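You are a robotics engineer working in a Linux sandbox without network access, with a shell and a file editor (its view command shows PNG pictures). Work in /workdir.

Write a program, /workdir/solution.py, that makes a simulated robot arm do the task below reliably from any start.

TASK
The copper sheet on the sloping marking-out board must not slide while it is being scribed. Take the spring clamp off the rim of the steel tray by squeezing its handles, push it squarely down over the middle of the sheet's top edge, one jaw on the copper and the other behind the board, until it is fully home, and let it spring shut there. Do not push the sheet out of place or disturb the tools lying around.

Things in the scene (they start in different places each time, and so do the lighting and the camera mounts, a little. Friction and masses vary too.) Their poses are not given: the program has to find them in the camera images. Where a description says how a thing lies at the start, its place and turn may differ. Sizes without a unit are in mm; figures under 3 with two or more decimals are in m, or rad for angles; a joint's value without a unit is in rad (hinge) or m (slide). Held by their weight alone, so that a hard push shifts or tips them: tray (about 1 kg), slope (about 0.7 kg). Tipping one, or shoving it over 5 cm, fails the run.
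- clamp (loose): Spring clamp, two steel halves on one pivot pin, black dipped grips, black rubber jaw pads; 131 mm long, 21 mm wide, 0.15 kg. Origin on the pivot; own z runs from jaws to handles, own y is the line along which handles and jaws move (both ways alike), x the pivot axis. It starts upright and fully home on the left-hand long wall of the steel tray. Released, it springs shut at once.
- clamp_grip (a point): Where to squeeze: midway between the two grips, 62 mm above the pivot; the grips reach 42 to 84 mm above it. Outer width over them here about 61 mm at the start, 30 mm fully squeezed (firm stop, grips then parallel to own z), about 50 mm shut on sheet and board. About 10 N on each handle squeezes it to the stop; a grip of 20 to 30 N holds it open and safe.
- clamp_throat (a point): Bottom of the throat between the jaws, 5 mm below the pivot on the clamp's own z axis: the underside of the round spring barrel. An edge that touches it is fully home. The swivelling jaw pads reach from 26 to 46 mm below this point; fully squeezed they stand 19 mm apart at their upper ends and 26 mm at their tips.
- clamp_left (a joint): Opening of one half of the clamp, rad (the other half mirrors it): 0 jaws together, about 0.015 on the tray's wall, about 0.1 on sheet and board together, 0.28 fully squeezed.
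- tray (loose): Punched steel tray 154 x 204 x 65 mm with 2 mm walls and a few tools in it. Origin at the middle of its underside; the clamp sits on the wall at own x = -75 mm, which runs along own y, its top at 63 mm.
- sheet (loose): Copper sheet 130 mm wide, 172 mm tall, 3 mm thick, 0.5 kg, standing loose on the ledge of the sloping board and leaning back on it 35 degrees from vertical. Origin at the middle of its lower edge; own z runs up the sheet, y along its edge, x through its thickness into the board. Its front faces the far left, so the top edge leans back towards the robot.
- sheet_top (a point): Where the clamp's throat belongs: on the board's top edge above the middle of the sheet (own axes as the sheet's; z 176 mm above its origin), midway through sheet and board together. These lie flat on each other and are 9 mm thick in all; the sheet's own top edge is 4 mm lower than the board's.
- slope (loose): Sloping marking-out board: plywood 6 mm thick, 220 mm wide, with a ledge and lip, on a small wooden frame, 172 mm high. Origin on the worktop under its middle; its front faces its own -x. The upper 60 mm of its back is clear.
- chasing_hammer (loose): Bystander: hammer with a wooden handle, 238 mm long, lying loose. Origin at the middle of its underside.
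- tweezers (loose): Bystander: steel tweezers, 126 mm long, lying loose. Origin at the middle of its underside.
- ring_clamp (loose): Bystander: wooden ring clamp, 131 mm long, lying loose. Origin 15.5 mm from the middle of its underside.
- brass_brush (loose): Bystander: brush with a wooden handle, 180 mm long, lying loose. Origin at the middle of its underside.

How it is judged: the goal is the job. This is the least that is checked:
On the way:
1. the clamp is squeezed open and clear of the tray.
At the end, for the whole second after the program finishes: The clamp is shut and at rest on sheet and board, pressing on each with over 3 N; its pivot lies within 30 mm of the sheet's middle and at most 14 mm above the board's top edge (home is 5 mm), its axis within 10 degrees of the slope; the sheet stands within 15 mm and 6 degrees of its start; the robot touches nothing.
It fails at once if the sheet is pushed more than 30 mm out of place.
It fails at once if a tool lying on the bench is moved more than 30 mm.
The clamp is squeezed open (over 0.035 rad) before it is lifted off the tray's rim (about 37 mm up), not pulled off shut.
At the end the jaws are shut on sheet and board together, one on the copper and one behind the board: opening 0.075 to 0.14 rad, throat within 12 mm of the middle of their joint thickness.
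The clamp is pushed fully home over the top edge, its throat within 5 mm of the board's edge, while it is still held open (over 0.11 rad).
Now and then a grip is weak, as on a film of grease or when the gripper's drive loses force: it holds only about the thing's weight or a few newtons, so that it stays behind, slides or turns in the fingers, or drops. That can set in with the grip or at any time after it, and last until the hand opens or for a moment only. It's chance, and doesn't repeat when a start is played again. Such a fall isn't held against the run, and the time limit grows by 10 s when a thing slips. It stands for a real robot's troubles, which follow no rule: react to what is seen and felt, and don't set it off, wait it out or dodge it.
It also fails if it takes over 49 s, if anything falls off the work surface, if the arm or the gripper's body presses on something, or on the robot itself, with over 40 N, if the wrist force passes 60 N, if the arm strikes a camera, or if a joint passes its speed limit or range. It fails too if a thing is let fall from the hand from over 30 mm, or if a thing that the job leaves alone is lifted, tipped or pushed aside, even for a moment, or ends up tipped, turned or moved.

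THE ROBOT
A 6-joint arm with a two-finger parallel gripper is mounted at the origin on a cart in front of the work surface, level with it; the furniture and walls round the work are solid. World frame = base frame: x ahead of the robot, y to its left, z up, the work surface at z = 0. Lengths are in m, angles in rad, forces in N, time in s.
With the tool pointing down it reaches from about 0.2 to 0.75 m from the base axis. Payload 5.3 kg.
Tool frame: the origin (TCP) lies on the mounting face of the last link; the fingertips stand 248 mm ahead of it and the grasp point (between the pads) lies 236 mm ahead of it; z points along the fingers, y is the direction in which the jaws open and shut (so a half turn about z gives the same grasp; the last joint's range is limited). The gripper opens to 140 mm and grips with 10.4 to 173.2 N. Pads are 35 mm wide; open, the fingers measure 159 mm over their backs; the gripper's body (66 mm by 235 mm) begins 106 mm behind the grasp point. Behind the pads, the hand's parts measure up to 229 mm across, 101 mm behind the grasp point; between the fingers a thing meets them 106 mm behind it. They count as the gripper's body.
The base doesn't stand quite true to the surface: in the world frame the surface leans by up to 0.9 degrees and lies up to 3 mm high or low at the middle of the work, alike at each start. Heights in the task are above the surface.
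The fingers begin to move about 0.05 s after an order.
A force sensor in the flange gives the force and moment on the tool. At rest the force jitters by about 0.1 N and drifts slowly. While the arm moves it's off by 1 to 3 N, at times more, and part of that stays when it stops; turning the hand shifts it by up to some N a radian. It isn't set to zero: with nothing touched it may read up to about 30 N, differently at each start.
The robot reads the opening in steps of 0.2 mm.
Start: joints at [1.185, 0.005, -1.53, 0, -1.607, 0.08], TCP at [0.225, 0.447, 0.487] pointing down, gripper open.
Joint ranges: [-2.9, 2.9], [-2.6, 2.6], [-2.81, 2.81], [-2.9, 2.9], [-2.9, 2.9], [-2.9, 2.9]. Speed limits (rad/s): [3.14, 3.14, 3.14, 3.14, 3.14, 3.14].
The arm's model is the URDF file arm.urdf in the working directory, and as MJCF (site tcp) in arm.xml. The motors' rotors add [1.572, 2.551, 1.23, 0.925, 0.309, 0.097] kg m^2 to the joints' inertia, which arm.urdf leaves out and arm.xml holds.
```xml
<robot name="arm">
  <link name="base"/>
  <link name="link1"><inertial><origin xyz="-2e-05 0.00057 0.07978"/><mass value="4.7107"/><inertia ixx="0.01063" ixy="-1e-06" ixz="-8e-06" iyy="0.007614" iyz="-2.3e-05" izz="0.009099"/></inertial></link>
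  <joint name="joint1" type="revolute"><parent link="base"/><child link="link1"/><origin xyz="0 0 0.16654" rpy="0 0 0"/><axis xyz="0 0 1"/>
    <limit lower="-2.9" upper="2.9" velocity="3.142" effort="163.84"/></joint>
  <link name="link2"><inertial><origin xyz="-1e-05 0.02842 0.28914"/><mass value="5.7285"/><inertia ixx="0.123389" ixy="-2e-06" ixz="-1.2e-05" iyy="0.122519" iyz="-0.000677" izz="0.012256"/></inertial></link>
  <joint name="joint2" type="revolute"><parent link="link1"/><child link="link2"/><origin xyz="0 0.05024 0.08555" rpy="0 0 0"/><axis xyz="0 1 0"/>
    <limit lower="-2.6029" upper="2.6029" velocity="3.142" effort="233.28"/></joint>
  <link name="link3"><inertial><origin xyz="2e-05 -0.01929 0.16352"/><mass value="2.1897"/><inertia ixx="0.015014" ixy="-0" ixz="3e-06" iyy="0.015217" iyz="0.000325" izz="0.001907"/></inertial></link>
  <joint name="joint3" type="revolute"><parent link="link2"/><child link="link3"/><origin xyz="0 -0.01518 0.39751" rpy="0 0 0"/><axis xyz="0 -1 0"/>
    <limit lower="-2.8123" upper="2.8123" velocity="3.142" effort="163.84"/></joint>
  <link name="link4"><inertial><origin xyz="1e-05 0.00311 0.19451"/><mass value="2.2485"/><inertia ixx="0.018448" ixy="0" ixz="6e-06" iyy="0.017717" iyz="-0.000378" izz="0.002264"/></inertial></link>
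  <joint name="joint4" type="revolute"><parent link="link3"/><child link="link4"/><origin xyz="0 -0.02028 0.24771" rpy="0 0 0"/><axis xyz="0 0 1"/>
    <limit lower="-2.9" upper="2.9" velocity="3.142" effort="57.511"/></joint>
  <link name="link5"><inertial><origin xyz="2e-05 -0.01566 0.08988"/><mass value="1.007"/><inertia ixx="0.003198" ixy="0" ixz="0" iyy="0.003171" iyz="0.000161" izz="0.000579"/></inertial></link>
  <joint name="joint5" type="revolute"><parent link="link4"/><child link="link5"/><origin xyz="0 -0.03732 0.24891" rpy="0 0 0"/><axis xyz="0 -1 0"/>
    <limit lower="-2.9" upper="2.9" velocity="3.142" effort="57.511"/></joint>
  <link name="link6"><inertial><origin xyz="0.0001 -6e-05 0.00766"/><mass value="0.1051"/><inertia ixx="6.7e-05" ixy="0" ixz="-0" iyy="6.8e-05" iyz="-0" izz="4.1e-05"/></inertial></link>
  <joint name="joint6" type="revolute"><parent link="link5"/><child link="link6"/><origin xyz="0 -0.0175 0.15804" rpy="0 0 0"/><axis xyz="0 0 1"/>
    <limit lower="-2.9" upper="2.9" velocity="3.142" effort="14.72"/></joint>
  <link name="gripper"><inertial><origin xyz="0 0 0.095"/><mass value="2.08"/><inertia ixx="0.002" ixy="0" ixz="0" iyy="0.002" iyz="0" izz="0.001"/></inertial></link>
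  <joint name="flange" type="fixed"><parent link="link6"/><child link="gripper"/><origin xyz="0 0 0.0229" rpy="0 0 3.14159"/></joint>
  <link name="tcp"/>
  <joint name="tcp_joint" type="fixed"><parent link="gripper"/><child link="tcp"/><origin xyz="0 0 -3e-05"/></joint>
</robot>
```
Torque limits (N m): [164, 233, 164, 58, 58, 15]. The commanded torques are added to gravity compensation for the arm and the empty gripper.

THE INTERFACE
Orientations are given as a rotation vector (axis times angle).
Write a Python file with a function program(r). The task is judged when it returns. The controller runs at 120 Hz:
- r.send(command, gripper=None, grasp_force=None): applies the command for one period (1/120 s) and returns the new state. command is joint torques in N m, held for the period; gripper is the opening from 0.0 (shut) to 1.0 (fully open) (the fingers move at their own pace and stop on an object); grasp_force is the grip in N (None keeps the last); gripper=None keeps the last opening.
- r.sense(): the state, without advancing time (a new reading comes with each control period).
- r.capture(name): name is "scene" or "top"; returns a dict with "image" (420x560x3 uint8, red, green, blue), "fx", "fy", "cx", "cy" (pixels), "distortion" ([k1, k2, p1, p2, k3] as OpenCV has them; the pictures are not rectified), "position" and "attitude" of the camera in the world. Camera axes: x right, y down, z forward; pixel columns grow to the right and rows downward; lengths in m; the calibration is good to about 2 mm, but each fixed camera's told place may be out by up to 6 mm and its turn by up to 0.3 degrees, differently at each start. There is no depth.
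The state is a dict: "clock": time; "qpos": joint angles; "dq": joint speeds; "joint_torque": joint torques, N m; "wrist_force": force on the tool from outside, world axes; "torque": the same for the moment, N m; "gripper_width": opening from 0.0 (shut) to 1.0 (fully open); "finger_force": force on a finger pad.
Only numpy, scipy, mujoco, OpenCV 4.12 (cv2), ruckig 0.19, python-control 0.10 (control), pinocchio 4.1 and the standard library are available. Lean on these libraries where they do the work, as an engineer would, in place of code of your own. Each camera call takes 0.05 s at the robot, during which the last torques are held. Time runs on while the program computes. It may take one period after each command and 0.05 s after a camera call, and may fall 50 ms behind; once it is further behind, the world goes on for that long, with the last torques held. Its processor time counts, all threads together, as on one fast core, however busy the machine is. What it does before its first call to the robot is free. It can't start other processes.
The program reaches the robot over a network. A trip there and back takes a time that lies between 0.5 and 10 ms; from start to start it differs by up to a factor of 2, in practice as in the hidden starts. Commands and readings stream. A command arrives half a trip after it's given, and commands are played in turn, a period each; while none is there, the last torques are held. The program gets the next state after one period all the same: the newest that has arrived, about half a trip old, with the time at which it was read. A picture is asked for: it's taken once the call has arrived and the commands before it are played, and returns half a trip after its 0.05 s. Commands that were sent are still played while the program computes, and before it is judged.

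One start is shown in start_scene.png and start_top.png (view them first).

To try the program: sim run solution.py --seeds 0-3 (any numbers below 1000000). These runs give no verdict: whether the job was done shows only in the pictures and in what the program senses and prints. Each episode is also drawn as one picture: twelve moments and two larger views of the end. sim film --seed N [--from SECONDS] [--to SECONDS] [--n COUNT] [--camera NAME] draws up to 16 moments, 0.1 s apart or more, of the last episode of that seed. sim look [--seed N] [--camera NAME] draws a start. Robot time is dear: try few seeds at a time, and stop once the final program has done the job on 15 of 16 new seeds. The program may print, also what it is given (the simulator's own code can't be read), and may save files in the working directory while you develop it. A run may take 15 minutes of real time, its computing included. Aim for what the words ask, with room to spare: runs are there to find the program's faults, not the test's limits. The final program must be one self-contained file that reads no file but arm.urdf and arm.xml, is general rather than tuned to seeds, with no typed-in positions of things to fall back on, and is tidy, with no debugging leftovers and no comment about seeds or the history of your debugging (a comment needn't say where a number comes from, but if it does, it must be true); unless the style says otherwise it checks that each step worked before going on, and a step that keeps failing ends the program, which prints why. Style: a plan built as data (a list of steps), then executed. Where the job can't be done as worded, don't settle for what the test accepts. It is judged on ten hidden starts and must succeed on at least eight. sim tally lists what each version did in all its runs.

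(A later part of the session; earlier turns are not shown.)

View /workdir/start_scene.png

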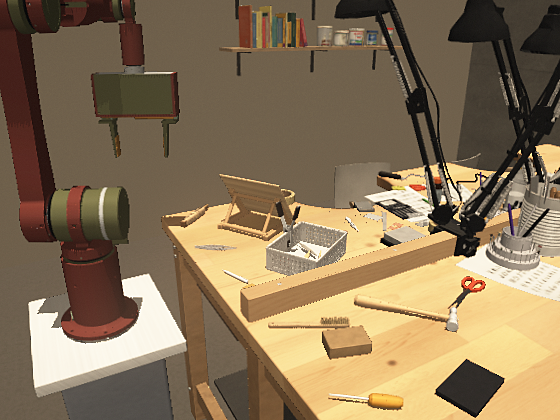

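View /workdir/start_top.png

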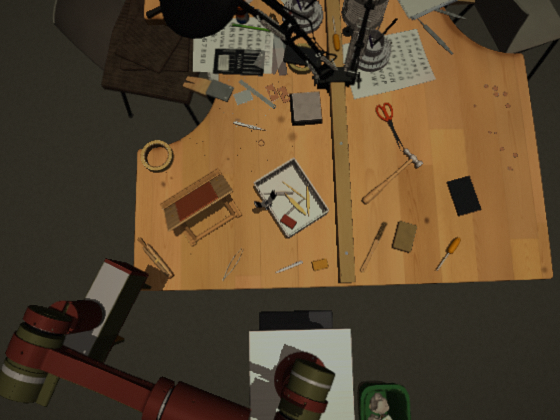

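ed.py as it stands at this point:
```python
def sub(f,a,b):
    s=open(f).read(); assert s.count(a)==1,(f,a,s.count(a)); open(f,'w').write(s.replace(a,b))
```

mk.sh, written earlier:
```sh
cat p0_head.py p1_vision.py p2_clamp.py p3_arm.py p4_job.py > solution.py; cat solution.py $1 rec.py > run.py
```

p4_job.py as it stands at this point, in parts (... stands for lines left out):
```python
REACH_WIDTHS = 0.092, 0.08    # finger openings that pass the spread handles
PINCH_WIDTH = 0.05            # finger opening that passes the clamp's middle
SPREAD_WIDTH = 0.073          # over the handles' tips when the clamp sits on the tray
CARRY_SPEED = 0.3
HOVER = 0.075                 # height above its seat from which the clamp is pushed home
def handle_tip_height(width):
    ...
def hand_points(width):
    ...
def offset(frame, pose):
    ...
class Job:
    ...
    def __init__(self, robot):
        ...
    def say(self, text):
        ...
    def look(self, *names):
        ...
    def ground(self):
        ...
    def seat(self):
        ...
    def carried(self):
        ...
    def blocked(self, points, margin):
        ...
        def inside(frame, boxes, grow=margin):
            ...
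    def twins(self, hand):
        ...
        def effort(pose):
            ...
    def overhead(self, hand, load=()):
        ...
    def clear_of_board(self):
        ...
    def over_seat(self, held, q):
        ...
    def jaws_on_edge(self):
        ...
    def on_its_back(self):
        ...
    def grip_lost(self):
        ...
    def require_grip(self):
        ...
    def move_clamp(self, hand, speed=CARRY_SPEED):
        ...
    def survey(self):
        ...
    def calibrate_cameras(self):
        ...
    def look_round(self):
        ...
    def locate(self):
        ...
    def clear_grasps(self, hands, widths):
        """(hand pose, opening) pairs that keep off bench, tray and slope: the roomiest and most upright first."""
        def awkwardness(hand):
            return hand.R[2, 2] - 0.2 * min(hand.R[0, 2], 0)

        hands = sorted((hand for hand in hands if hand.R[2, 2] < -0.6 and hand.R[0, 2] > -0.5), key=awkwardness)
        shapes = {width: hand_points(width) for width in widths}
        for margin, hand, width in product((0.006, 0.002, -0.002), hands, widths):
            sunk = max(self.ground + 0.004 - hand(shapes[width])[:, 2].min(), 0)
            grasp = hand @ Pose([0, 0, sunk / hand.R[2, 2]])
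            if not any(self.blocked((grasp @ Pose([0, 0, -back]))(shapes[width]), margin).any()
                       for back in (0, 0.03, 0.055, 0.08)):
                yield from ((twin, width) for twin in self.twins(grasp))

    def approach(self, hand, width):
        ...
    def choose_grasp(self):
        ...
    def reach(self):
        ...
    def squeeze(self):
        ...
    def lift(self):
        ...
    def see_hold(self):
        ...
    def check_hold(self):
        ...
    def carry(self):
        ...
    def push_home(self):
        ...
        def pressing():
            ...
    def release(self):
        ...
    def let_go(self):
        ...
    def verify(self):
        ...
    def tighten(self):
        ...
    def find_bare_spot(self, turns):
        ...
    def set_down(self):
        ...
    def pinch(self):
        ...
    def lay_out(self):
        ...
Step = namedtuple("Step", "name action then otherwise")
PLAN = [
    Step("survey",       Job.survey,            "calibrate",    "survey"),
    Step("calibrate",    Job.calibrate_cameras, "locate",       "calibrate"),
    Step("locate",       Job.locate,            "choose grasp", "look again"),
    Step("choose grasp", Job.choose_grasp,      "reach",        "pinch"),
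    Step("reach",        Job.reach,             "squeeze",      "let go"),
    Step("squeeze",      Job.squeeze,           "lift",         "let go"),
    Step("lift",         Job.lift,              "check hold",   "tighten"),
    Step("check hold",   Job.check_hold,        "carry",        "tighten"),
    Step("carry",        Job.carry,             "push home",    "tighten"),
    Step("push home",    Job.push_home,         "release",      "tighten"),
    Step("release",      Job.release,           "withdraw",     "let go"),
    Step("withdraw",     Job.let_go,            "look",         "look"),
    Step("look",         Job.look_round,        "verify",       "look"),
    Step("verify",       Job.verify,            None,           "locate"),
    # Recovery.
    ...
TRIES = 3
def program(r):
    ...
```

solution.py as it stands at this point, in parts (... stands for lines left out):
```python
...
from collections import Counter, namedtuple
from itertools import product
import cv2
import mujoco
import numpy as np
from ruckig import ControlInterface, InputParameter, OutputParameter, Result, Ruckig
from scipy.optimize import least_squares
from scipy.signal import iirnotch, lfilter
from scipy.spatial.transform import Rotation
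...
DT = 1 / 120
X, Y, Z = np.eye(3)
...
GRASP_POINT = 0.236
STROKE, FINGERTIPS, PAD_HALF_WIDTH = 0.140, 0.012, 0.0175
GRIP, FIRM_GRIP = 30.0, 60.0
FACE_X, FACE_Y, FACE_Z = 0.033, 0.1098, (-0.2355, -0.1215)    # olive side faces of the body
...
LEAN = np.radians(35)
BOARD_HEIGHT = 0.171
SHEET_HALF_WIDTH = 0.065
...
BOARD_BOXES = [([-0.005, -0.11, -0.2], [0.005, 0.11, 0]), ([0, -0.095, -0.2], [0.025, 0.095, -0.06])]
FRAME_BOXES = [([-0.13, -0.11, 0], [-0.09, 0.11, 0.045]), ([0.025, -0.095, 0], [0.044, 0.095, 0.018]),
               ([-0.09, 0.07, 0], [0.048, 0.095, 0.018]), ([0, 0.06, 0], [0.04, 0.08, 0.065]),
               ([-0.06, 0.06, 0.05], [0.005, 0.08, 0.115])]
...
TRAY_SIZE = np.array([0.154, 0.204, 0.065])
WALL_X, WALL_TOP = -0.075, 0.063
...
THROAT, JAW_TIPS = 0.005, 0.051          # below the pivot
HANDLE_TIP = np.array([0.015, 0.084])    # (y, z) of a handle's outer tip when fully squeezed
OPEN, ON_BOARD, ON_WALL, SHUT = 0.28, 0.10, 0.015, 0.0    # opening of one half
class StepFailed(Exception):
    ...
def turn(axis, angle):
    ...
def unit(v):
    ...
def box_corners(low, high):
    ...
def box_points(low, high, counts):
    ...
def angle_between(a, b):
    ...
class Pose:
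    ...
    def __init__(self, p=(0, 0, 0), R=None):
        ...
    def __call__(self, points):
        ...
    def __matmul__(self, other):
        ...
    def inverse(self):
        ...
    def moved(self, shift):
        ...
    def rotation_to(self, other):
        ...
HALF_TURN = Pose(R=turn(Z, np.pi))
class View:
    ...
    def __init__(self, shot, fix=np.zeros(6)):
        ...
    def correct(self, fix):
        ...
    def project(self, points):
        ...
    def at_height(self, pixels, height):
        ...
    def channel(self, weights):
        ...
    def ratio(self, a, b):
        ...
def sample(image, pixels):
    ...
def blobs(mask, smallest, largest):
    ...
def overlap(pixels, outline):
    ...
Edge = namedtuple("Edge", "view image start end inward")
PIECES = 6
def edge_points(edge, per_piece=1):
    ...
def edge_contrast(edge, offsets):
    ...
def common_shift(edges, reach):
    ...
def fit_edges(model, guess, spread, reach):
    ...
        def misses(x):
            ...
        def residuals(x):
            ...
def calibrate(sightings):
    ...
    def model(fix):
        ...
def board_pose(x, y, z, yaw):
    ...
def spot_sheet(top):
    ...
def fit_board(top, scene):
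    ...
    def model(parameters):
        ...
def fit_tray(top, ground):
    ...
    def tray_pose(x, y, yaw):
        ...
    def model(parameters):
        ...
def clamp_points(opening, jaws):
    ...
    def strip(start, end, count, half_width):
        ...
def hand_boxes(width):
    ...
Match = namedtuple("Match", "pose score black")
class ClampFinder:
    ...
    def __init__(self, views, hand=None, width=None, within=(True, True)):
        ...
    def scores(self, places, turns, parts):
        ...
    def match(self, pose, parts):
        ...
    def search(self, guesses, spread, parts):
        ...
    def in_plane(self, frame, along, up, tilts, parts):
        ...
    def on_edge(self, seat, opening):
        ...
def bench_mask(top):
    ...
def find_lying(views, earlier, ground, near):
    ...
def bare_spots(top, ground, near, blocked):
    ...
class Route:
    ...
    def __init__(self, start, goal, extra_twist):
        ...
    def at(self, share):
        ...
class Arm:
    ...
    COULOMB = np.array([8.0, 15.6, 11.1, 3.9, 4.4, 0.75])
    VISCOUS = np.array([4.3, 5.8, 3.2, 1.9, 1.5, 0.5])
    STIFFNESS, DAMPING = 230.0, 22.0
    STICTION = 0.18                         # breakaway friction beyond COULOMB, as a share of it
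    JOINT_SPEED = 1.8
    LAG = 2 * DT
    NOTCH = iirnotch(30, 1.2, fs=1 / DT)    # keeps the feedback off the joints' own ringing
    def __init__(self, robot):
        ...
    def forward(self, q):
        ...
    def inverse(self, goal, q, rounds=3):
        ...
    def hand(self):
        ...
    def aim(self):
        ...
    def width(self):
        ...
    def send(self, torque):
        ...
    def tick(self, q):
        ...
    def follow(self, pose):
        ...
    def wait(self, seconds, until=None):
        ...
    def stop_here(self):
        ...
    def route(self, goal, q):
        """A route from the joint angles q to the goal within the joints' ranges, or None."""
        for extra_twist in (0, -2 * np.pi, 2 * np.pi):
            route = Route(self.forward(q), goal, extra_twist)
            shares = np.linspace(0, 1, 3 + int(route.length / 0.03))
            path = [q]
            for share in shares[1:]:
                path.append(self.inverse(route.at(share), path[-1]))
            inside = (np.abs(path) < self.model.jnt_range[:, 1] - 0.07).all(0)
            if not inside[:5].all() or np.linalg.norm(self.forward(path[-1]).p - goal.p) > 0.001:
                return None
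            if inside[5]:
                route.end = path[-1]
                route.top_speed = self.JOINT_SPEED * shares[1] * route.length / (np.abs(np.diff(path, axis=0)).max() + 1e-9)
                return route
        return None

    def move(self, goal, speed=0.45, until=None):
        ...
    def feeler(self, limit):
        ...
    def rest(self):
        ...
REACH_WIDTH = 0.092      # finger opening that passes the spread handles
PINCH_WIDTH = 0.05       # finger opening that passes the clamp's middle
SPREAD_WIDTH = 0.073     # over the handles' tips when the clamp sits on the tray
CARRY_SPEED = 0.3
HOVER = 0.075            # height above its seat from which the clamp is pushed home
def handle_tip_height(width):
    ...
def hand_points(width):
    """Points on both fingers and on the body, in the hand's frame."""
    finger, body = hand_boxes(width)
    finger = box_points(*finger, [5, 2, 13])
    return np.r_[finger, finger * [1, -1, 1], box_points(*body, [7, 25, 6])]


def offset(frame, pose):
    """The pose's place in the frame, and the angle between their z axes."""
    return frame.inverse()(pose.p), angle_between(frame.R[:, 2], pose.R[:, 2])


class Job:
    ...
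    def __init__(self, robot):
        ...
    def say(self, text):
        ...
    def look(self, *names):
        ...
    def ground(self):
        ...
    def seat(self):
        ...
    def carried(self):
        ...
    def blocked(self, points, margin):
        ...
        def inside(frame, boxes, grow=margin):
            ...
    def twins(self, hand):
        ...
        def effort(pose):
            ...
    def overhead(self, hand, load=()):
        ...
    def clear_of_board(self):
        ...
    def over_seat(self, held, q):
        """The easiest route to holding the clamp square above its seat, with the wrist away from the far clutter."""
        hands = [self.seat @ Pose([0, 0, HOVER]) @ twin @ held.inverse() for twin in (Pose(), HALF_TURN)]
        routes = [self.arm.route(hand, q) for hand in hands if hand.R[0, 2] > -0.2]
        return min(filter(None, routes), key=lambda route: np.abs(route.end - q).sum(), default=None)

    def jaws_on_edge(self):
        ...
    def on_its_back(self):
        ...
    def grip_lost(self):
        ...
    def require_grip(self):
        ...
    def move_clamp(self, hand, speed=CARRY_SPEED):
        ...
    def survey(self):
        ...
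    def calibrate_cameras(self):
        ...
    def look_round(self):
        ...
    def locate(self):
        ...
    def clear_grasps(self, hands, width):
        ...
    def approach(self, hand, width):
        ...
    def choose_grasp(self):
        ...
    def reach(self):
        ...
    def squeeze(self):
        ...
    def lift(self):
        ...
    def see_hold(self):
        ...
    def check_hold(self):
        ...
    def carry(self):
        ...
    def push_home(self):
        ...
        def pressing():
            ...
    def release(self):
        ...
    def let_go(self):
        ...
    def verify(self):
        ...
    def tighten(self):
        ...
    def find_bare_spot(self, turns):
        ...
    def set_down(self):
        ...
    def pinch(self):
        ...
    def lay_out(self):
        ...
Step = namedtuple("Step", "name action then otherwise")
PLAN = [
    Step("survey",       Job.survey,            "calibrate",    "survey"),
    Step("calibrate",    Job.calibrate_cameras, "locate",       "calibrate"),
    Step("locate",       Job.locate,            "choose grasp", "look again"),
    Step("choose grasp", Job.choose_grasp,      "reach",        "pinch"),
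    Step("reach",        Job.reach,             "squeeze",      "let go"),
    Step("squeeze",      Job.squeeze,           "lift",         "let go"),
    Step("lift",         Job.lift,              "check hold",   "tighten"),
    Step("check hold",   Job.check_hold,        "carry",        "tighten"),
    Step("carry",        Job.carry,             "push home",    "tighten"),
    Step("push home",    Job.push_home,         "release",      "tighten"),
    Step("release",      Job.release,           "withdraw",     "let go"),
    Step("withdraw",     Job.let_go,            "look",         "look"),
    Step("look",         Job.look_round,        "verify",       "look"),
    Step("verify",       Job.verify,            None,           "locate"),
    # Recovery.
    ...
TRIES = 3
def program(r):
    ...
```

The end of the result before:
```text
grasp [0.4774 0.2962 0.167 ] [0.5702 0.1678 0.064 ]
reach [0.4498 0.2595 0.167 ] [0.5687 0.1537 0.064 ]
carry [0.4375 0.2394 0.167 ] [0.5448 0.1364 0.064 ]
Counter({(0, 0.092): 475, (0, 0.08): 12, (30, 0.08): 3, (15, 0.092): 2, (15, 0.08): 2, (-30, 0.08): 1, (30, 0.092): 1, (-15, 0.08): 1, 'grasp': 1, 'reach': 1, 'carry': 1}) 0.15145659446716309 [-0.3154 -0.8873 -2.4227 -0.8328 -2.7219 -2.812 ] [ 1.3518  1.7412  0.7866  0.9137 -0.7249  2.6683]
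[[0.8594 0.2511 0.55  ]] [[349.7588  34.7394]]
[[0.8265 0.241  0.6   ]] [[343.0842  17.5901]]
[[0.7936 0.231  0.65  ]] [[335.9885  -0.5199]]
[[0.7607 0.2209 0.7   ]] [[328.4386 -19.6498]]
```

```bash
cd /workdir; python - <<'E'
from ed import sub
sub('p4_job.py','''        def awkwardness(hand):
            return hand.R[2, 2] - 0.2 * min(hand.R[0, 2], 0)

        hands = sorted((hand for hand in hands if hand.R[2, 2] < -0.6 and hand.R[0, 2] > -0.5), key=awkwardness)
''','''        hands = sorted((hand for hand in hands if hand.R[2, 2] < -0.6 and not leans_out(hand)),
                       key=lambda hand: hand.R[2, 2])
''')
sub('p4_job.py','if hand.R[0, 2] > -0.2]','if not leans_out(hand)]')
sub('p4_job.py','above its seat, with the wrist away from the far clutter."""','above its seat, or None."""')
sub('p4_job.py','''def offset(frame''','''def leans_out(hand):
    """Whether the wrist would lean out over the back of the bench, where the lamps stand."""
    return hand([0, 0, -0.45])[0] > max(hand.p[0], 0.64) + 0.03


def offset(frame''')
sub('p3_arm.py','''            if not inside[:5].all() or np.linalg.norm(self.forward(path[-1]).p - goal.p) > 0.001:
''','''            stretched = np.max(path, axis=0)[2] > -0.15
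            if stretched or not inside[:5].all() or np.linalg.norm(self.forward(path[-1]).p - goal.p) > 0.001:
''')
E
python mc.py; sh mk.sh; cat solution.py; awk 'length>120' solution.py
```

```text
grasp [0.4774 0.2962 0.167 ] [0.5702 0.1678 0.064 ]
grasp [0.4498 0.2595 0.167 ] [0.5687 0.1537 0.064 ]
carry [0.4375 0.2394 0.167 ] [0.5448 0.1364 0.064 ]
Counter({(0, 0.092): 475, (0, 0.08): 14, (30, 0.08): 3, (15, 0.092): 2, (15, 0.08): 2, 'grasp': 2, (30, 0.092): 1, 'carry': 1}) 0.14518022537231445 [-0.3154 -0.8873 -2.4227 -0.8328 -1.9975 -2.812 ] [ 1.3518  0.83   -0.314   0.9137 -0.7249  2.6683]
[[0.8594 0.2511 0.55  ]] [[349.7588  34.7394]]
[[0.8265 0.241  0.6   ]] [[343.0842  17.5901]]
[[0.7936 0.231  0.65  ]] [[335.9885  -0.5199]]
[[0.7607 0.2209 0.7   ]] [[328.4386 -19.6498]]
"""Take the spring clamp off the tray's rim and clamp the copper sheet to the sloping board.

The cameras are first calibrated against the robot's own hand. Board, tray and clamp are then
found by fitting their shapes to the pictures. PLAN, near the end, lists the steps of the job.
Units: m, rad, N, s.
"""
from collections import Counter, namedtuple
from itertools import product

import cv2
import mujoco
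import numpy as np
from ruckig import ControlInterface, InputParameter, OutputParameter, Result, Ruckig
from scipy.optimize import least_squares
from scipy.signal import iirnotch, lfilter
from scipy.spatial.transform import Rotation

cv2.setNumThreads(1)

DT = 1 / 120
X, Y, Z = np.eye(3)

# Hand. Its frame has the tool's axes and lies at the grasp point.
GRASP_POINT = 0.236
STROKE, FINGERTIPS, PAD_HALF_WIDTH = 0.140, 0.012, 0.0175
GRIP, FIRM_GRIP = 30.0, 60.0
FACE_X, FACE_Y, FACE_Z = 0.033, 0.1098, (-0.2355, -0.1215)    # olive side faces of the body

# Board. Its frame has the sheet's axes and lies at sheet_top.
LEAN = np.radians(35)
BOARD_HEIGHT = 0.171
SHEET_HALF_WIDTH = 0.065
# The slope's solid parts as (low, high) corners, mirrored in y: the board and its batten in the board's frame;
# ledge, rails and struts in a level frame on the bench under it.
BOARD_BOXES = [([-0.005, -0.11, -0.2], [0.005, 0.11, 0]), ([0, -0.095, -0.2], [0.025, 0.095, -0.06])]
FRAME_BOXES = [([-0.13, -0.11, 0], [-0.09, 0.11, 0.045]), ([0.025, -0.095, 0], [0.044, 0.095, 0.018]),
               ([-0.09, 0.07, 0], [0.048, 0.095, 0.018]), ([0, 0.06, 0], [0.04, 0.08, 0.065]),
               ([-0.06, 0.06, 0.05], [0.005, 0.08, 0.115])]

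# Tray. Its frame lies at the middle of its underside.
TRAY_SIZE = np.array([0.154, 0.204, 0.065])
WALL_X, WALL_TOP = -0.075, 0.063

# Clamp. Its frame lies on the pivot.
THROAT, JAW_TIPS = 0.005, 0.051          # below the pivot
HANDLE_TIP = np.array([0.015, 0.084])    # (y, z) of a handle's outer tip when fully squeezed
OPEN, ON_BOARD, ON_WALL, SHUT = 0.28, 0.10, 0.015, 0.0    # opening of one half


class StepFailed(Exception):
    """A step did not have the effect it should have."""


# ---------------------------------------------------------------- geometry

def turn(axis, angle):
    return cv2.Rodrigues(np.asarray(axis, float) * angle)[0]


def unit(v):
    return v / np.linalg.norm(v, axis=-1, keepdims=True)


def box_corners(low, high):
    return np.array(list(product(*zip(low, high))), float)


def box_points(low, high, counts):
    return np.array(list(product(*map(np.linspace, low, high, counts))))


def angle_between(a, b):
    return np.arccos(np.clip(a @ b, -1, 1))


class Pose:
    """A rigid frame: `pose @ pose` composes, `pose(points)` maps own points to the parent's."""

    def __init__(self, p=(0, 0, 0), R=None):
        self.p = np.array(p, float)
        self.R = np.eye(3) if R is None else R

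    def __call__(self, points):
        return np.asarray(points, float) @ self.R.T + self.p

    def __matmul__(self, other):
        return Pose(self(other.p), self.R @ other.R)

    def inverse(self):
        return Pose(-self.p @ self.R, self.R.T)

    def moved(self, shift):
        return Pose(self.p + shift, self.R)

    def rotation_to(self, other):
        return Rotation.from_matrix(other.R @ self.R.T).as_rotvec()


HALF_TURN = Pose(R=turn(Z, np.pi))


# ---------------------------------------------------------------- vision

class View:
    """One picture and its camera. `fix` corrects the camera's told place and turn."""

    def __init__(self, shot, fix=np.zeros(6)):
        self.shot = shot
        self.rgb = shot["image"].astype(np.float32)
        self.told = Pose(shot["position"], turn(shot["attitude"], 1))
        self.focal = np.array([shot["fx"], shot["fy"]])
        self.centre = np.array([shot["cx"], shot["cy"]])
        self.correct(fix)

    def correct(self, fix):
        self.pose = Pose(self.told.p + fix[:3], turn(fix[3:], 1) @ self.told.R)

    def project(self, points):
        local = (points - self.pose.p) @ self.pose.R
        x, y = local[..., 0] / local[..., 2], local[..., 1] / local[..., 2]
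        k1, k2, p1, p2, k3 = self.shot["distortion"]
        r2 = x * x + y * y
        radial = 1 + r2 * (k1 + r2 * (k2 + r2 * k3))
        return np.stack([x * radial + 2 * p1 * x * y + p2 * (r2 + 2 * x * x),
                         y * radial + 2 * p2 * x * y + p1 * (r2 + 2 * y * y)], -1) * self.focal + self.centre

    def at_height(self, pixels, height):
        """The points at the given height that show at these pixels."""
        flat = ((np.reshape(pixels, (-1, 1, 2)) - self.centre) / self.focal).astype(float)
        flat = cv2.undistortPoints(flat, np.eye(3), np.asarray(self.shot["distortion"], float))[:, 0]
        rays = np.c_[flat, np.ones(len(flat))] @ self.pose.R.T
        return self.pose.p + rays * ((height - self.pose.p[2]) / rays[:, 2:])

    def channel(self, weights):
        return self.rgb @ np.array(weights, np.float32)

    def ratio(self, a, b):
        return (self.rgb[..., a] + 1) / (self.rgb[..., b] + 1)


def sample(image, pixels):
    grid = pixels.reshape(-1, pixels.shape[-2], 2).astype(np.float32)
    values = cv2.remap(image, grid, None, cv2.INTER_LINEAR, borderMode=cv2.BORDER_REPLICATE)
    return values.reshape(pixels.shape[:-1])


def blobs(mask, smallest, largest):
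    """Pixel coordinates of each connected patch of the mask within the given areas."""
    count, labels, stats, _ = cv2.connectedComponentsWithStats(mask.astype(np.uint8), connectivity=4)
    return [np.argwhere(labels == i)[:, ::-1] for i in range(1, count)
            if smallest <= stats[i, cv2.CC_STAT_AREA] <= largest]


def overlap(pixels, outline):
    """Intersection over union of two point sets' convex hulls."""
    a, b = (cv2.convexHull(np.float32(points)) for points in (pixels, outline))
    common = cv2.intersectConvexConvex(a, b)[0]
    return common / (cv2.contourArea(a) + cv2.contourArea(b) - common)


# A straight edge from `start` to `end`; `image` is brighter on the side that `inward` points to.
Edge = namedtuple("Edge", "view image start end inward")
PIECES = 6


def edge_points(edge, per_piece=1):
    share = (np.arange(PIECES * per_piece)[:, None] + 0.5) / (PIECES * per_piece)
    return edge.view.project(edge.start + share * (edge.end - edge.start))


def edge_contrast(edge, offsets):
    """The edge's normal in the picture and each piece's step in brightness at each offset along it."""
    points = edge_points(edge, 8)
    normal = unit(points[-1] - points[0])[::-1] * [1, -1]
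    middle = (edge.start + edge.end) / 2
    normal *= np.sign(normal @ (edge.view.project(middle + 0.001 * edge.inward) - edge.view.project(middle)))
    grid = points[:, None] + offsets[:, None] * normal
    step = sample(edge.image, grid + 0.7 * normal) - sample(edge.image, grid - 0.7 * normal)
    return normal, step.reshape(PIECES, 8, -1).mean(1)


def common_shift(edges, reach):
    """The shift in the picture that lays all these edges best on steps in brightness."""
    offsets = np.arange(-1.5 * reach, 1.5 * reach, 0.5)
    shifts = np.array(list(product(np.arange(-reach, reach + 0.1, 0.5), repeat=2)))
    score = np.zeros(len(shifts))
    for edge in edges:
        normal, step = edge_contrast(edge, offsets)
        profile = np.sqrt(np.maximum(step, 0)).mean(0)
        score += np.interp(shifts @ normal, offsets, profile / (profile.max() + 1e-6))
    return shifts[score.argmax()]


def fit_edges(model, guess, spread, reach):
    """Fit `model(parameters)`, a list of edges, to the pictures, with a Gaussian prior.

    Returns the parameters and the share of edge pieces that were found where the fit puts them.
    """
    guess, spread = np.array(guess, float), np.array(spread, float)
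    x = np.zeros(len(guess))
    offsets = np.arange(-2, 2.01, 0.25)
    for first in (True, False):
        edges = model(guess + x * spread)
        shift = {view: common_shift([e for e in edges if e.view is view], reach) if first else np.zeros(2)
                 for view in {e.view for e in edges}}
        normals, targets, found = [], [], []
        for edge in edges:
            normal = edge_contrast(edge, offsets[:1])[0]
            around = offsets + shift[edge.view] @ normal
            step = edge_contrast(edge, around)[1]
            weight = np.maximum(step - 0.5 * step.max(1, keepdims=True), 0) + 1e-9
            normals.append(normal)
            targets.append(edge_points(edge) @ normal + weight @ around / weight.sum(1))
            found.append(step.max(1) > 4)
        targets, found = np.concatenate(targets), np.concatenate(found)

        def misses(x):
            placed = [edge_points(e) @ n for e, n in zip(model(guess + x * spread), normals)]
            return np.concatenate(placed) - targets

        def residuals(x):
            softened = np.sqrt(np.log1p((misses(x) / 0.35) ** 2) + 1e-12)
            return np.r_[softened * np.sign(misses(x)) * found, x]

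        if first:
            x = least_squares(lambda x: np.r_[misses(x) * found / 0.5, x], x, max_nfev=3).x
        x = least_squares(residuals, x, xtol=1e-2, max_nfev=10).x
    return guess + x * spread, np.mean(found & (np.abs(misses(x)) < 0.7))


def calibrate(sightings):
    """A camera's correction, from (view, hand pose) pairs that show an olive face of the hand."""
    images = [(view.channel([-1, 1, 0]), view.channel([0, 1, -1.1])) for view, _ in sightings]

    def model(fix):
        edges = []
        for (view, hand), (unred, ungrey) in zip(sightings, images):
            view.correct(fix)
            side = FACE_X * np.sign((view.told.p - hand.p) @ hand.R[:, 0])
            a, b, c, d = hand([[side, y, z] for y in (-FACE_Y, FACE_Y) for z in FACE_Z])
            _, y, z = hand.R.T
            edges += [Edge(view, unred, a, b, y), Edge(view, unred, c, d, -y), Edge(view, unred, b, d, -z)]
            if (view.told.p - a) @ -z > 0.2:
                edges.append(Edge(view, ungrey, a, c, z))
        return edges

    return fit_edges(model, np.zeros(6), [0.0035] * 3 + [0.003] * 3, reach=7)


def board_pose(x, y, z, yaw):
    return Pose([x, y, z], turn(Z, yaw) @ turn(Y, LEAN))


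def spot_sheet(top):
    """Rough (x, y, z, yaw) of the board, from the copper-coloured patch that is shaped most like the sheet."""
    corners = box_corners([-0.0045, -SHEET_HALF_WIDTH, -0.168], [-0.0015, SHEET_HALF_WIDTH, -0.004])
    green, best = top.ratio(1, 0), (0.6, None)
    for limit in (0.48, 0.54, 0.60):
        for pixels in blobs((green < limit) & (top.rgb[..., 0] > 35), 300, 2500):
            middle = top.at_height(pixels.mean(0), BOARD_HEIGHT - 0.086 * np.cos(LEAN))[0]
            flat = top.at_height(pixels[::5], middle[2])[:, :2]
            along = np.linalg.eigh(np.cov(flat.T))[1][:, 1]
            square = np.arctan2(along[1], along[0]) + np.pi / 2
            for yaw in square + np.add.outer([0, np.pi], np.arange(-0.24, 0.25, 0.03)).ravel():
                R = board_pose(0, 0, 0, yaw).R
                pose = Pose(middle - R @ corners.mean(0), R)
                if (top.pose.p - pose.p) @ R[:, 0] < 0:
                    score = overlap(pixels, top.project(pose(corners)))
                    if score > best[0]:
                        best = score, np.r_[pose.p, yaw]
    if best[1] is None:
        raise StepFailed("no copper sheet in the top picture")
    return best[1]


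def fit_board(top, scene):
    """The board's frame, from the copper's outline seen from above and the board's top edge from the side."""
    copper, bright = top.channel([0.6, -1, 0]), scene.channel([0.5, 0.5, -0.5])

    def model(parameters):
        pose = board_pose(*parameters)
        _, y, z = pose.R.T
        w = SHEET_HALF_WIDTH
        edges = [Edge(top, copper, *pose([[-0.0015, -w + 0.004, -0.004], [-0.0015, 0, -0.004]]), -z),
                 Edge(top, copper, *pose([[-0.0015, 0, -0.004], [-0.0015, w - 0.004, -0.004]]), -z),
                 Edge(scene, bright, *pose([[-0.0015, -0.085, 0], [-0.0015, 0.085, 0]]), -z)]
        for side in (-1, 1):
            edges.append(Edge(top, copper, *pose([[-0.003, side * w, -0.015], [-0.003, side * w, -0.15]]), -side * y))
        return edges

    parameters, quality = fit_edges(model, spot_sheet(top), [0.01, 0.01, 0.005, 0.1], reach=4)
    if quality < 0.6:
        raise StepFailed("the sheet's outline does not match the pictures")
    return board_pose(*parameters)


def fit_tray(top, ground):
    """The tray's frame, from the outline of the grey patch that is shaped most like it."""
    corners = box_corners(-TRAY_SIZE * [0.5, 0.5, 0], TRAY_SIZE * [0.5, 0.5, 1])
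    masks = [np.uint8((top.ratio(2, 0) > limit) & (top.rgb.max(2) > 60)) for limit in (0.56, 0.68)]
    best = 0.7, None
    for pixels in (p for m in masks for p in blobs(cv2.morphologyEx(m, cv2.MORPH_CLOSE, np.ones((3, 3))), 1500, 6000)):
        rim = top.at_height(pixels[::3], ground + TRAY_SIZE[2])[:, :2]
        pixels = cv2.convexHull(np.float32(pixels))
        middle = (np.percentile(rim, 2, axis=0) + np.percentile(rim, 98, axis=0)) / 2
        for yaw in np.arange(0, np.pi, 0.03):
            score = overlap(pixels, top.project(Pose([*middle, ground], turn(Z, yaw))(corners)))
            if score > best[0]:
                best = score, np.r_[middle, yaw]
    if best[1] is None:
        raise StepFailed("no tray in the top picture")
    steel = top.channel([-0.6, 0, 1])

    def tray_pose(x, y, yaw):
        return Pose([x, y, ground], turn(Z, yaw))

    def model(parameters):
        pose, edges = tray_pose(*parameters), []
        for axis, side in product((0, 1), (-1, 1)):
            out, along = side * np.eye(3)[axis], 0.45 * TRAY_SIZE * np.eye(3)[1 - axis]
            middle = out * TRAY_SIZE / 2
            if (top.pose.p - pose(middle)) @ pose.R @ out < 0:
                middle = middle + TRAY_SIZE * Z
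            edges.append(Edge(top, steel, *pose([middle - along, middle + along]), -pose.R @ out))
        return edges

    parameters, quality = fit_edges(model, best[1], [0.01, 0.01, 0.1], reach=4)
    if quality < 0.45:
        raise StepFailed("the tray's outline does not match the picture")
    pose = tray_pose(*parameters)
    return pose if pose.R[1, 0] < 0 else pose @ Pose(R=turn(Z, np.pi))


# ---------------------------------------------------------------- the clamp in the pictures

def clamp_points(opening, jaws):
< truncated lines 345-825 >
...self.clamp is None:
            raise StepFailed("the clamp is nowhere to be seen")
        self.say(f"the clamp is lying on its {'back' if self.on_its_back() else 'side'}")

    # ---- taking the clamp

    def clear_grasps(self, hands, widths):
        """(hand pose, opening) pairs that keep off bench, tray and slope: the roomiest and most upright first."""
        hands = sorted((hand for hand in hands if hand.R[2, 2] < -0.6 and not leans_out(hand)),
                       key=lambda hand: hand.R[2, 2])
        shapes = {width: hand_points(width) for width in widths}
        for margin, hand, width in product((0.006, 0.002, -0.002), hands, widths):
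            sunk = max(self.ground + 0.004 - hand(shapes[width])[:, 2].min(), 0)
            grasp = hand @ Pose([0, 0, sunk / hand.R[2, 2]])
            if not any(self.blocked((grasp @ Pose([0, 0, -back]))(shapes[width]), margin).any()
                       for back in (0, 0.03, 0.055, 0.08)):
                yield from ((twin, width) for twin in self.twins(grasp))

    def approach(self, hand, width):
        """Bring the open fingers to this pose along their own axis; if it is near the bench, feel the way."""
        arm, before = self.arm, hand @ Pose([0, 0, -0.08])
        arm.opening, arm.grip = width, GRIP
        arm.move(self.overhead(before))
        stopped = arm.move(before, 0.2, until=arm.feeler(12))
        if self.edge:
            if not stopped:
                arm.move(hand, 0.12, until=arm.feeler(8))
        elif not (stopped or arm.move(hand @ Pose([0, 0, -0.022]), 0.08, until=arm.feeler(7))):
            if arm.move(hand, 0.025, until=arm.feeler(5)):
                arm.move(arm.aim @ Pose([0, 0, -0.0015]))
        if np.linalg.norm(hand.p - arm.aim.p) > 0.011:
            raise StepFailed("the fingers met something on the way to the clamp")

    def choose_grasp(self):
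        """A grasp on the handles, in line with the clamp or slanted, from which it can be brought to its seat."""
        slants = np.radians(np.arange(-2, 3) * 15 if self.edge else np.arange(-5, 6) * 22.5)
        hands = [self.clamp @ Pose([0, 0, 0.049 + 0.008 * abs(np.sin(slant))], turn(Y, np.pi + slant)) for slant in slants]
        for self.grasp, self.wide in self.clear_grasps(hands, REACH_WIDTHS):
            route = self.arm.route(self.overhead(self.grasp @ Pose([0, 0, -0.08])), self.arm.q)
            if route and self.over_seat(self.grasp.inverse() @ self.clamp, route.end):
                return
        raise StepFailed("the handles can't be squeezed where they are")

    def reach(self):
        self.approach(self.grasp, self.wide)

    def squeeze(self):
        """Close the fingers, and rise with the handles' tips so that they don't press the clamp down."""
        arm, start, up = self.arm, self.arm.aim, self.clamp.R[:, 2]
        rise, spread = 0, handle_tip_height(SPREAD_WIDTH)
        self.held = start.moved((HANDLE_TIP[1] - spread) * up).inverse() @ self.clamp
        for arm.opening in np.r_[np.linspace(0.08, 0.02, 140), np.full(30, 0.02)]:
            rise += 0.25 * (1.15 * (handle_tip_height(arm.width) - spread) - rise)
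            arm.follow(start.moved(rise * up))
        self.require_grip()

    def lift(self):
        depth = self.jaws_on_edge()
        if depth:
            self.move_clamp(self.arm.aim.moved((depth + 0.025) * self.edge.R[:, 2]), 0.12)
        elif self.arm.aim.p[2] < self.board.p[2]:
            self.move_clamp(self.arm.aim @ Pose([0, 0, -0.08]), 0.1)
        self.move_clamp(self.clear_of_board())

    def see_hold(self):
        """Look whether the clamp has slid or turned in the fingers, and if so note how it sits now."""
        views, hand = self.look("scene"), self.arm.hand
        finder, parts = ClampFinder(views, hand, self.arm.width), clamp_points(OPEN, jaws=True)
        expected, shifts = hand @ self.held, np.arange(-0.04, 0.041, 0.008)
        seen = finder.in_plane(expected, shifts, shifts, np.arange(-1.2, 1.21, 0.15), parts)
        shift, tilt = offset(expected, seen.pose)
        if (seen.score > max(finder.match(expected, parts).score + 0.06, 0.1)
                and (np.linalg.norm(shift) > 0.008 or tilt > 0.07)):
            self.held = hand.inverse() @ seen.pose
            self.say(f"the clamp sits {1000 * np.linalg.norm(shift):.0f} mm and "
                     f"{np.degrees(tilt):.0f} degrees from where it was in the fingers")
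            return True
        return False

    def check_hold(self):
        if self.see_hold():
            self.move_clamp(self.clear_of_board())
        self.arm.wait(DT)
        self.require_grip()

    # ---- putting it on

    def carry(self):
        """Bring the clamp above its seat, until it is seen to hang there as expected."""
        self.edge = None
        for _ in range(3):
            route = self.over_seat(self.held, self.arm.q)
            if route is None:
                raise StepFailed("the arm can't hold the clamp square to the board")
            self.move_clamp(route.at(1))
            if not self.see_hold():
                return
        raise StepFailed("the clamp keeps moving in the fingers")

    def push_home(self):
        """Slide the open jaws down over the edge until the throat bears on it."""
        arm, up, self.edge = self.arm, self.board.R[:, 2], self.seat
        start = arm.aim
        arm.wait(0.1)
        self.idle_force = arm.force
        rubbing = arm.feeler(6)

        def pressing():
            return (arm.force - self.idle_force) @ up > 3.5 or rubbing() or self.grip_lost()

        touched = (arm.move(start.moved((0.01 - HOVER) * up), 0.035, until=pressing)
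                   or arm.move(start.moved((-0.012 - HOVER) * up), 0.01, until=pressing))
        arm.wait(0.05)
        self.require_grip()
        height = offset(self.seat, self.carried)[0][2]
        if not (touched and abs(height) < 0.006):
            self.see_hold()
            (x, _, height), tilt = offset(self.seat, self.carried)
            if height > 0.008 or abs(x) > 0.015 or tilt > 0.1:
                raise StepFailed(f"the clamp stopped {1000 * height:.0f} mm above its seat, "
                                 f"{np.degrees(tilt):.0f} degrees askew")
        self.say(f"pushed home with {(arm.force - self.idle_force) @ up:.1f} N, "
                 f"{1000 * height:+.1f} mm from where the edge was seen")

    def release(self):
        """Ease the fingers open, following the handles' tips down so that the throat stays on the edge."""
        arm, start, up = self.arm, self.arm.aim, self.board.R[:, 2]
        sink, give, shut_at = 0, 0, None
        for arm.opening in np.linspace(0.028, 0.078, 150):
            if shut_at is None:
                give = np.clip(give + 0.0008 * DT * ((arm.force - self.idle_force) @ up - 2.5), -0.002, 0.003)
                sink += 0.3 * (HANDLE_TIP[1] - handle_tip_height(min(arm.width, 0.058)) - give - sink)
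                if arm.state["finger_force"] < 0.5:
                    shut_at = arm.width
            arm.follow(start.moved(-sink * up))
        arm.opening = self.wide
        if shut_at is None or shut_at > 0.065:
            raise StepFailed("the jaws shut further than sheet and board would let them")
        self.say(f"the handles came to rest {1000 * shut_at:.0f} mm apart")

    def let_go(self):
        arm = self.arm
        arm.grip = GRIP
        self.let_go_at = arm.aim([0, 0, 0.03])
        if arm.state["finger_force"] > 0.2:
            for arm.opening in np.arange(arm.width, self.wide, 0.001):
                arm.wait(DT)
        arm.wait(0.15)
        arm.move(arm.aim @ Pose([0, 0, -0.07]), 0.15)

    def verify(self):
        self.board = fit_board(*self.views)
        clamp, _, black = ClampFinder(self.views).on_edge(self.seat, ON_BOARD)
        if black < -0.1:
            raise StepFailed("the clamp is not on the board")
        (x, _, height), tilt = offset(self.seat, clamp)
        found = f"{1000 * x:+.0f} mm from the middle, {1000 * height:+.0f} mm from home, {np.degrees(tilt):.0f} degrees askew"
        if abs(x) > 0.018 or height > 0.004 or tilt > 0.12:
            raise StepFailed(f"the clamp is seen {found}")
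        self.say(f"the clamp is seen {found}; "
                 f"the sheet has moved {1000 * np.linalg.norm(self.board.p - self.first_board.p):.1f} mm")

    # ---- when the grip fails

    def tighten(self):
        """Grip harder; that has worked if the clamp is held open."""
        self.arm.grip = FIRM_GRIP
        self.arm.wait(0.3)
        self.arm.wait(0.5, until=lambda: self.arm.width < 0.026 or self.arm.state["finger_force"] > 0.5)
        self.require_grip()

    def find_bare_spot(self, turns):
        """A bare spot on the bench, and one of these turns relative to it in which the hand can get there."""
        arm = self.arm
        arm.rest()
        for spot in bare_spots(self.first_views[0], self.ground, arm.aim.p, lambda points: self.blocked(points, 0.01)):
            routes = [(arm.route(spot @ Pose([-0.06, 0, 0.25], R), arm.q), R) for R in turns]
            if any(route for route, _ in routes):
                return spot, min(routes, key=lambda entry: entry[0].length if entry[0] else np.inf)[1]
        raise StepFailed("there is no bare spot on the bench to lay the clamp on")

    def set_down(self):
        """Lay the clamp on the bench if it still hangs in the fingers with no edge between its jaws."""
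        arm = self.arm
        if arm.width < 0.026 or self.jaws_on_edge() > 0.015 or self.carried.p[2] < self.ground + 0.04:
            return
        self.edge = None
        spot, R = self.find_bare_spot([turn(X, np.pi), turn(Y, np.pi)])
        # The jaws are stood on the bench; the handles' tips, 122 mm from them, then swing down about them.
        arc = [spot @ Pose([0.122 * (np.sin(a) - 1), 0, 0.122 * np.cos(a) - 0.021], R) for a in (0, 0.45, 0.85, 1.22)]
        for hand in self.clear_of_board(), arc[0].moved(0.2 * Z), arc[0].moved(0.035 * Z):
            arm.move(hand, CARRY_SPEED)
        arm.move(arc[0], 0.05, until=arm.feeler(5))
        for hand in arc[1:]:
            if not self.grip_lost() or arm.move(hand, 0.1, until=arm.feeler(15)):
                break
        if not self.grip_lost():
            raise StepFailed("the grip has come back, so the clamp need not be put down")

    def pinch(self):
        """Take a badly lying clamp by its middle."""
        if self.edge:
            raise StepFailed("the clamp is still clipped on")
        arm, along = self.arm, self.clamp.R[:, 2]
        middle = Pose(self.clamp([0, 0, 0.01 if self.on_its_back() else -0.008]), turn(Z, np.arctan2(along[1], along[0])))
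        hands = [middle @ Pose(R=turn(Y, np.pi + slant)) for slant in (0, 0.35, -0.35, 0.7, -0.7)]
        grasp = next(self.clear_grasps(hands, [PINCH_WIDTH]), None)
        if grasp is None:
            raise StepFailed("there is no room for the fingers round the clamp")
        self.approach(*grasp)
        for arm.opening in np.r_[np.linspace(PINCH_WIDTH, 0.008, 60), np.full(25, 0.008)]:
            arm.wait(DT)
        if arm.width < 0.012:
            raise StepFailed("the fingers shut on nothing")

    def lay_out(self):
        """Put the pinched clamp on bare bench and, if it stands on its back, nudge it over on to its side."""
        arm, along = self.arm, self.clamp.R[:, 2]
        R = turn(Z, -np.arctan2(along[1], along[0])) @ arm.aim.R
        arm.move(arm.aim @ Pose([0, 0, -0.08]), 0.15)
        arm.move(self.overhead(arm.aim).moved(0.03 * Z))
        spot, R = self.find_bare_spot([R])
        aside = 0.028 * self.on_its_back()
        hand = spot @ Pose([-0.06, -aside, 0.02], R)
        arm.move(hand.moved(0.22 * Z))
        arm.move(hand.moved(0.035 * Z))
        if arm.width < 0.012:
            raise StepFailed("the clamp has slipped out")
        arm.move(hand, 0.035, until=arm.feeler(3.5))
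        arm.opening = 0.07
        arm.wait(0.3)
        if self.on_its_back():
            beside = Pose(spot([0, -aside, 0.047]), hand.R)
            arm.move(beside)
            arm.move(beside.moved(0.056 * spot.R[:, 1]), 0.1, until=arm.feeler(8))


# ---------------------------------------------------------------- the plan

# Each step names the step that follows if it works, and the one that follows if it fails.
Step = namedtuple("Step", "name action then otherwise")
PLAN = [
    Step("survey",       Job.survey,            "calibrate",    "survey"),
    Step("calibrate",    Job.calibrate_cameras, "locate",       "calibrate"),
    Step("locate",       Job.locate,            "choose grasp", "look again"),
    Step("choose grasp", Job.choose_grasp,      "reach",        "pinch"),
    Step("reach",        Job.reach,             "squeeze",      "let go"),
    Step("squeeze",      Job.squeeze,           "lift",         "let go"),
    Step("lift",         Job.lift,              "check hold",   "tighten"),
    Step("check hold",   Job.check_hold,        "carry",        "tighten"),
    Step("carry",        Job.carry,             "push home",    "tighten"),
    Step("push home",    Job.push_home,         "release",      "tighten"),
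    Step("release",      Job.release,           "withdraw",     "let go"),
    Step("withdraw",     Job.let_go,            "look",         "look"),
    Step("look",         Job.look_round,        "verify",       "look"),
    Step("verify",       Job.verify,            None,           "locate"),
    # Recovery.
    Step("tighten",      Job.tighten,           "lift",         "set down"),
    Step("set down",     Job.set_down,          "let go",       "lift"),
    Step("pinch",        Job.pinch,             "lay out",      "let go"),
    Step("lay out",      Job.lay_out,           "let go",       "let go"),
    Step("let go",       Job.let_go,            "look again",   "look again"),
    Step("look again",   Job.look_round,        "locate",       "look again"),
]
TRIES = 3


def program(r):
    job, steps, failures = Job(r), {step.name: step for step in PLAN}, Counter()
    step = PLAN[0]
    while step:
        try:
            step.action(job)
            step = steps.get(step.then)
        except StepFailed as why:
            failures[step.name] += 1
            job.say(f"'{step.name}' failed: {why}")
            if failures[step.name] == TRIES:
                job.arm.rest()
                job.say(f"giving up, as '{step.name}' has failed {TRIES} times")
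                return
            step = steps[step.otherwise]
    job.say("done")
                route.top_speed = self.JOINT_SPEED * shares[1] * route.length / (np.abs(np.diff(path, axis=0)).max() + 1e-9)
        hands = [self.clamp @ Pose([0, 0, 0.049 + 0.008 * abs(np.sin(slant))], turn(Y, np.pi + slant)) for slant in slants]
        found = f"{1000 * x:+.0f} mm from the middle, {1000 * height:+.0f} mm from home, {np.degrees(tilt):.0f} degrees askew"
        middle = Pose(self.clamp([0, 0, 0.01 if self.on_its_back() else -0.008]), turn(Z, np.arctan2(along[1], along[0])))
```

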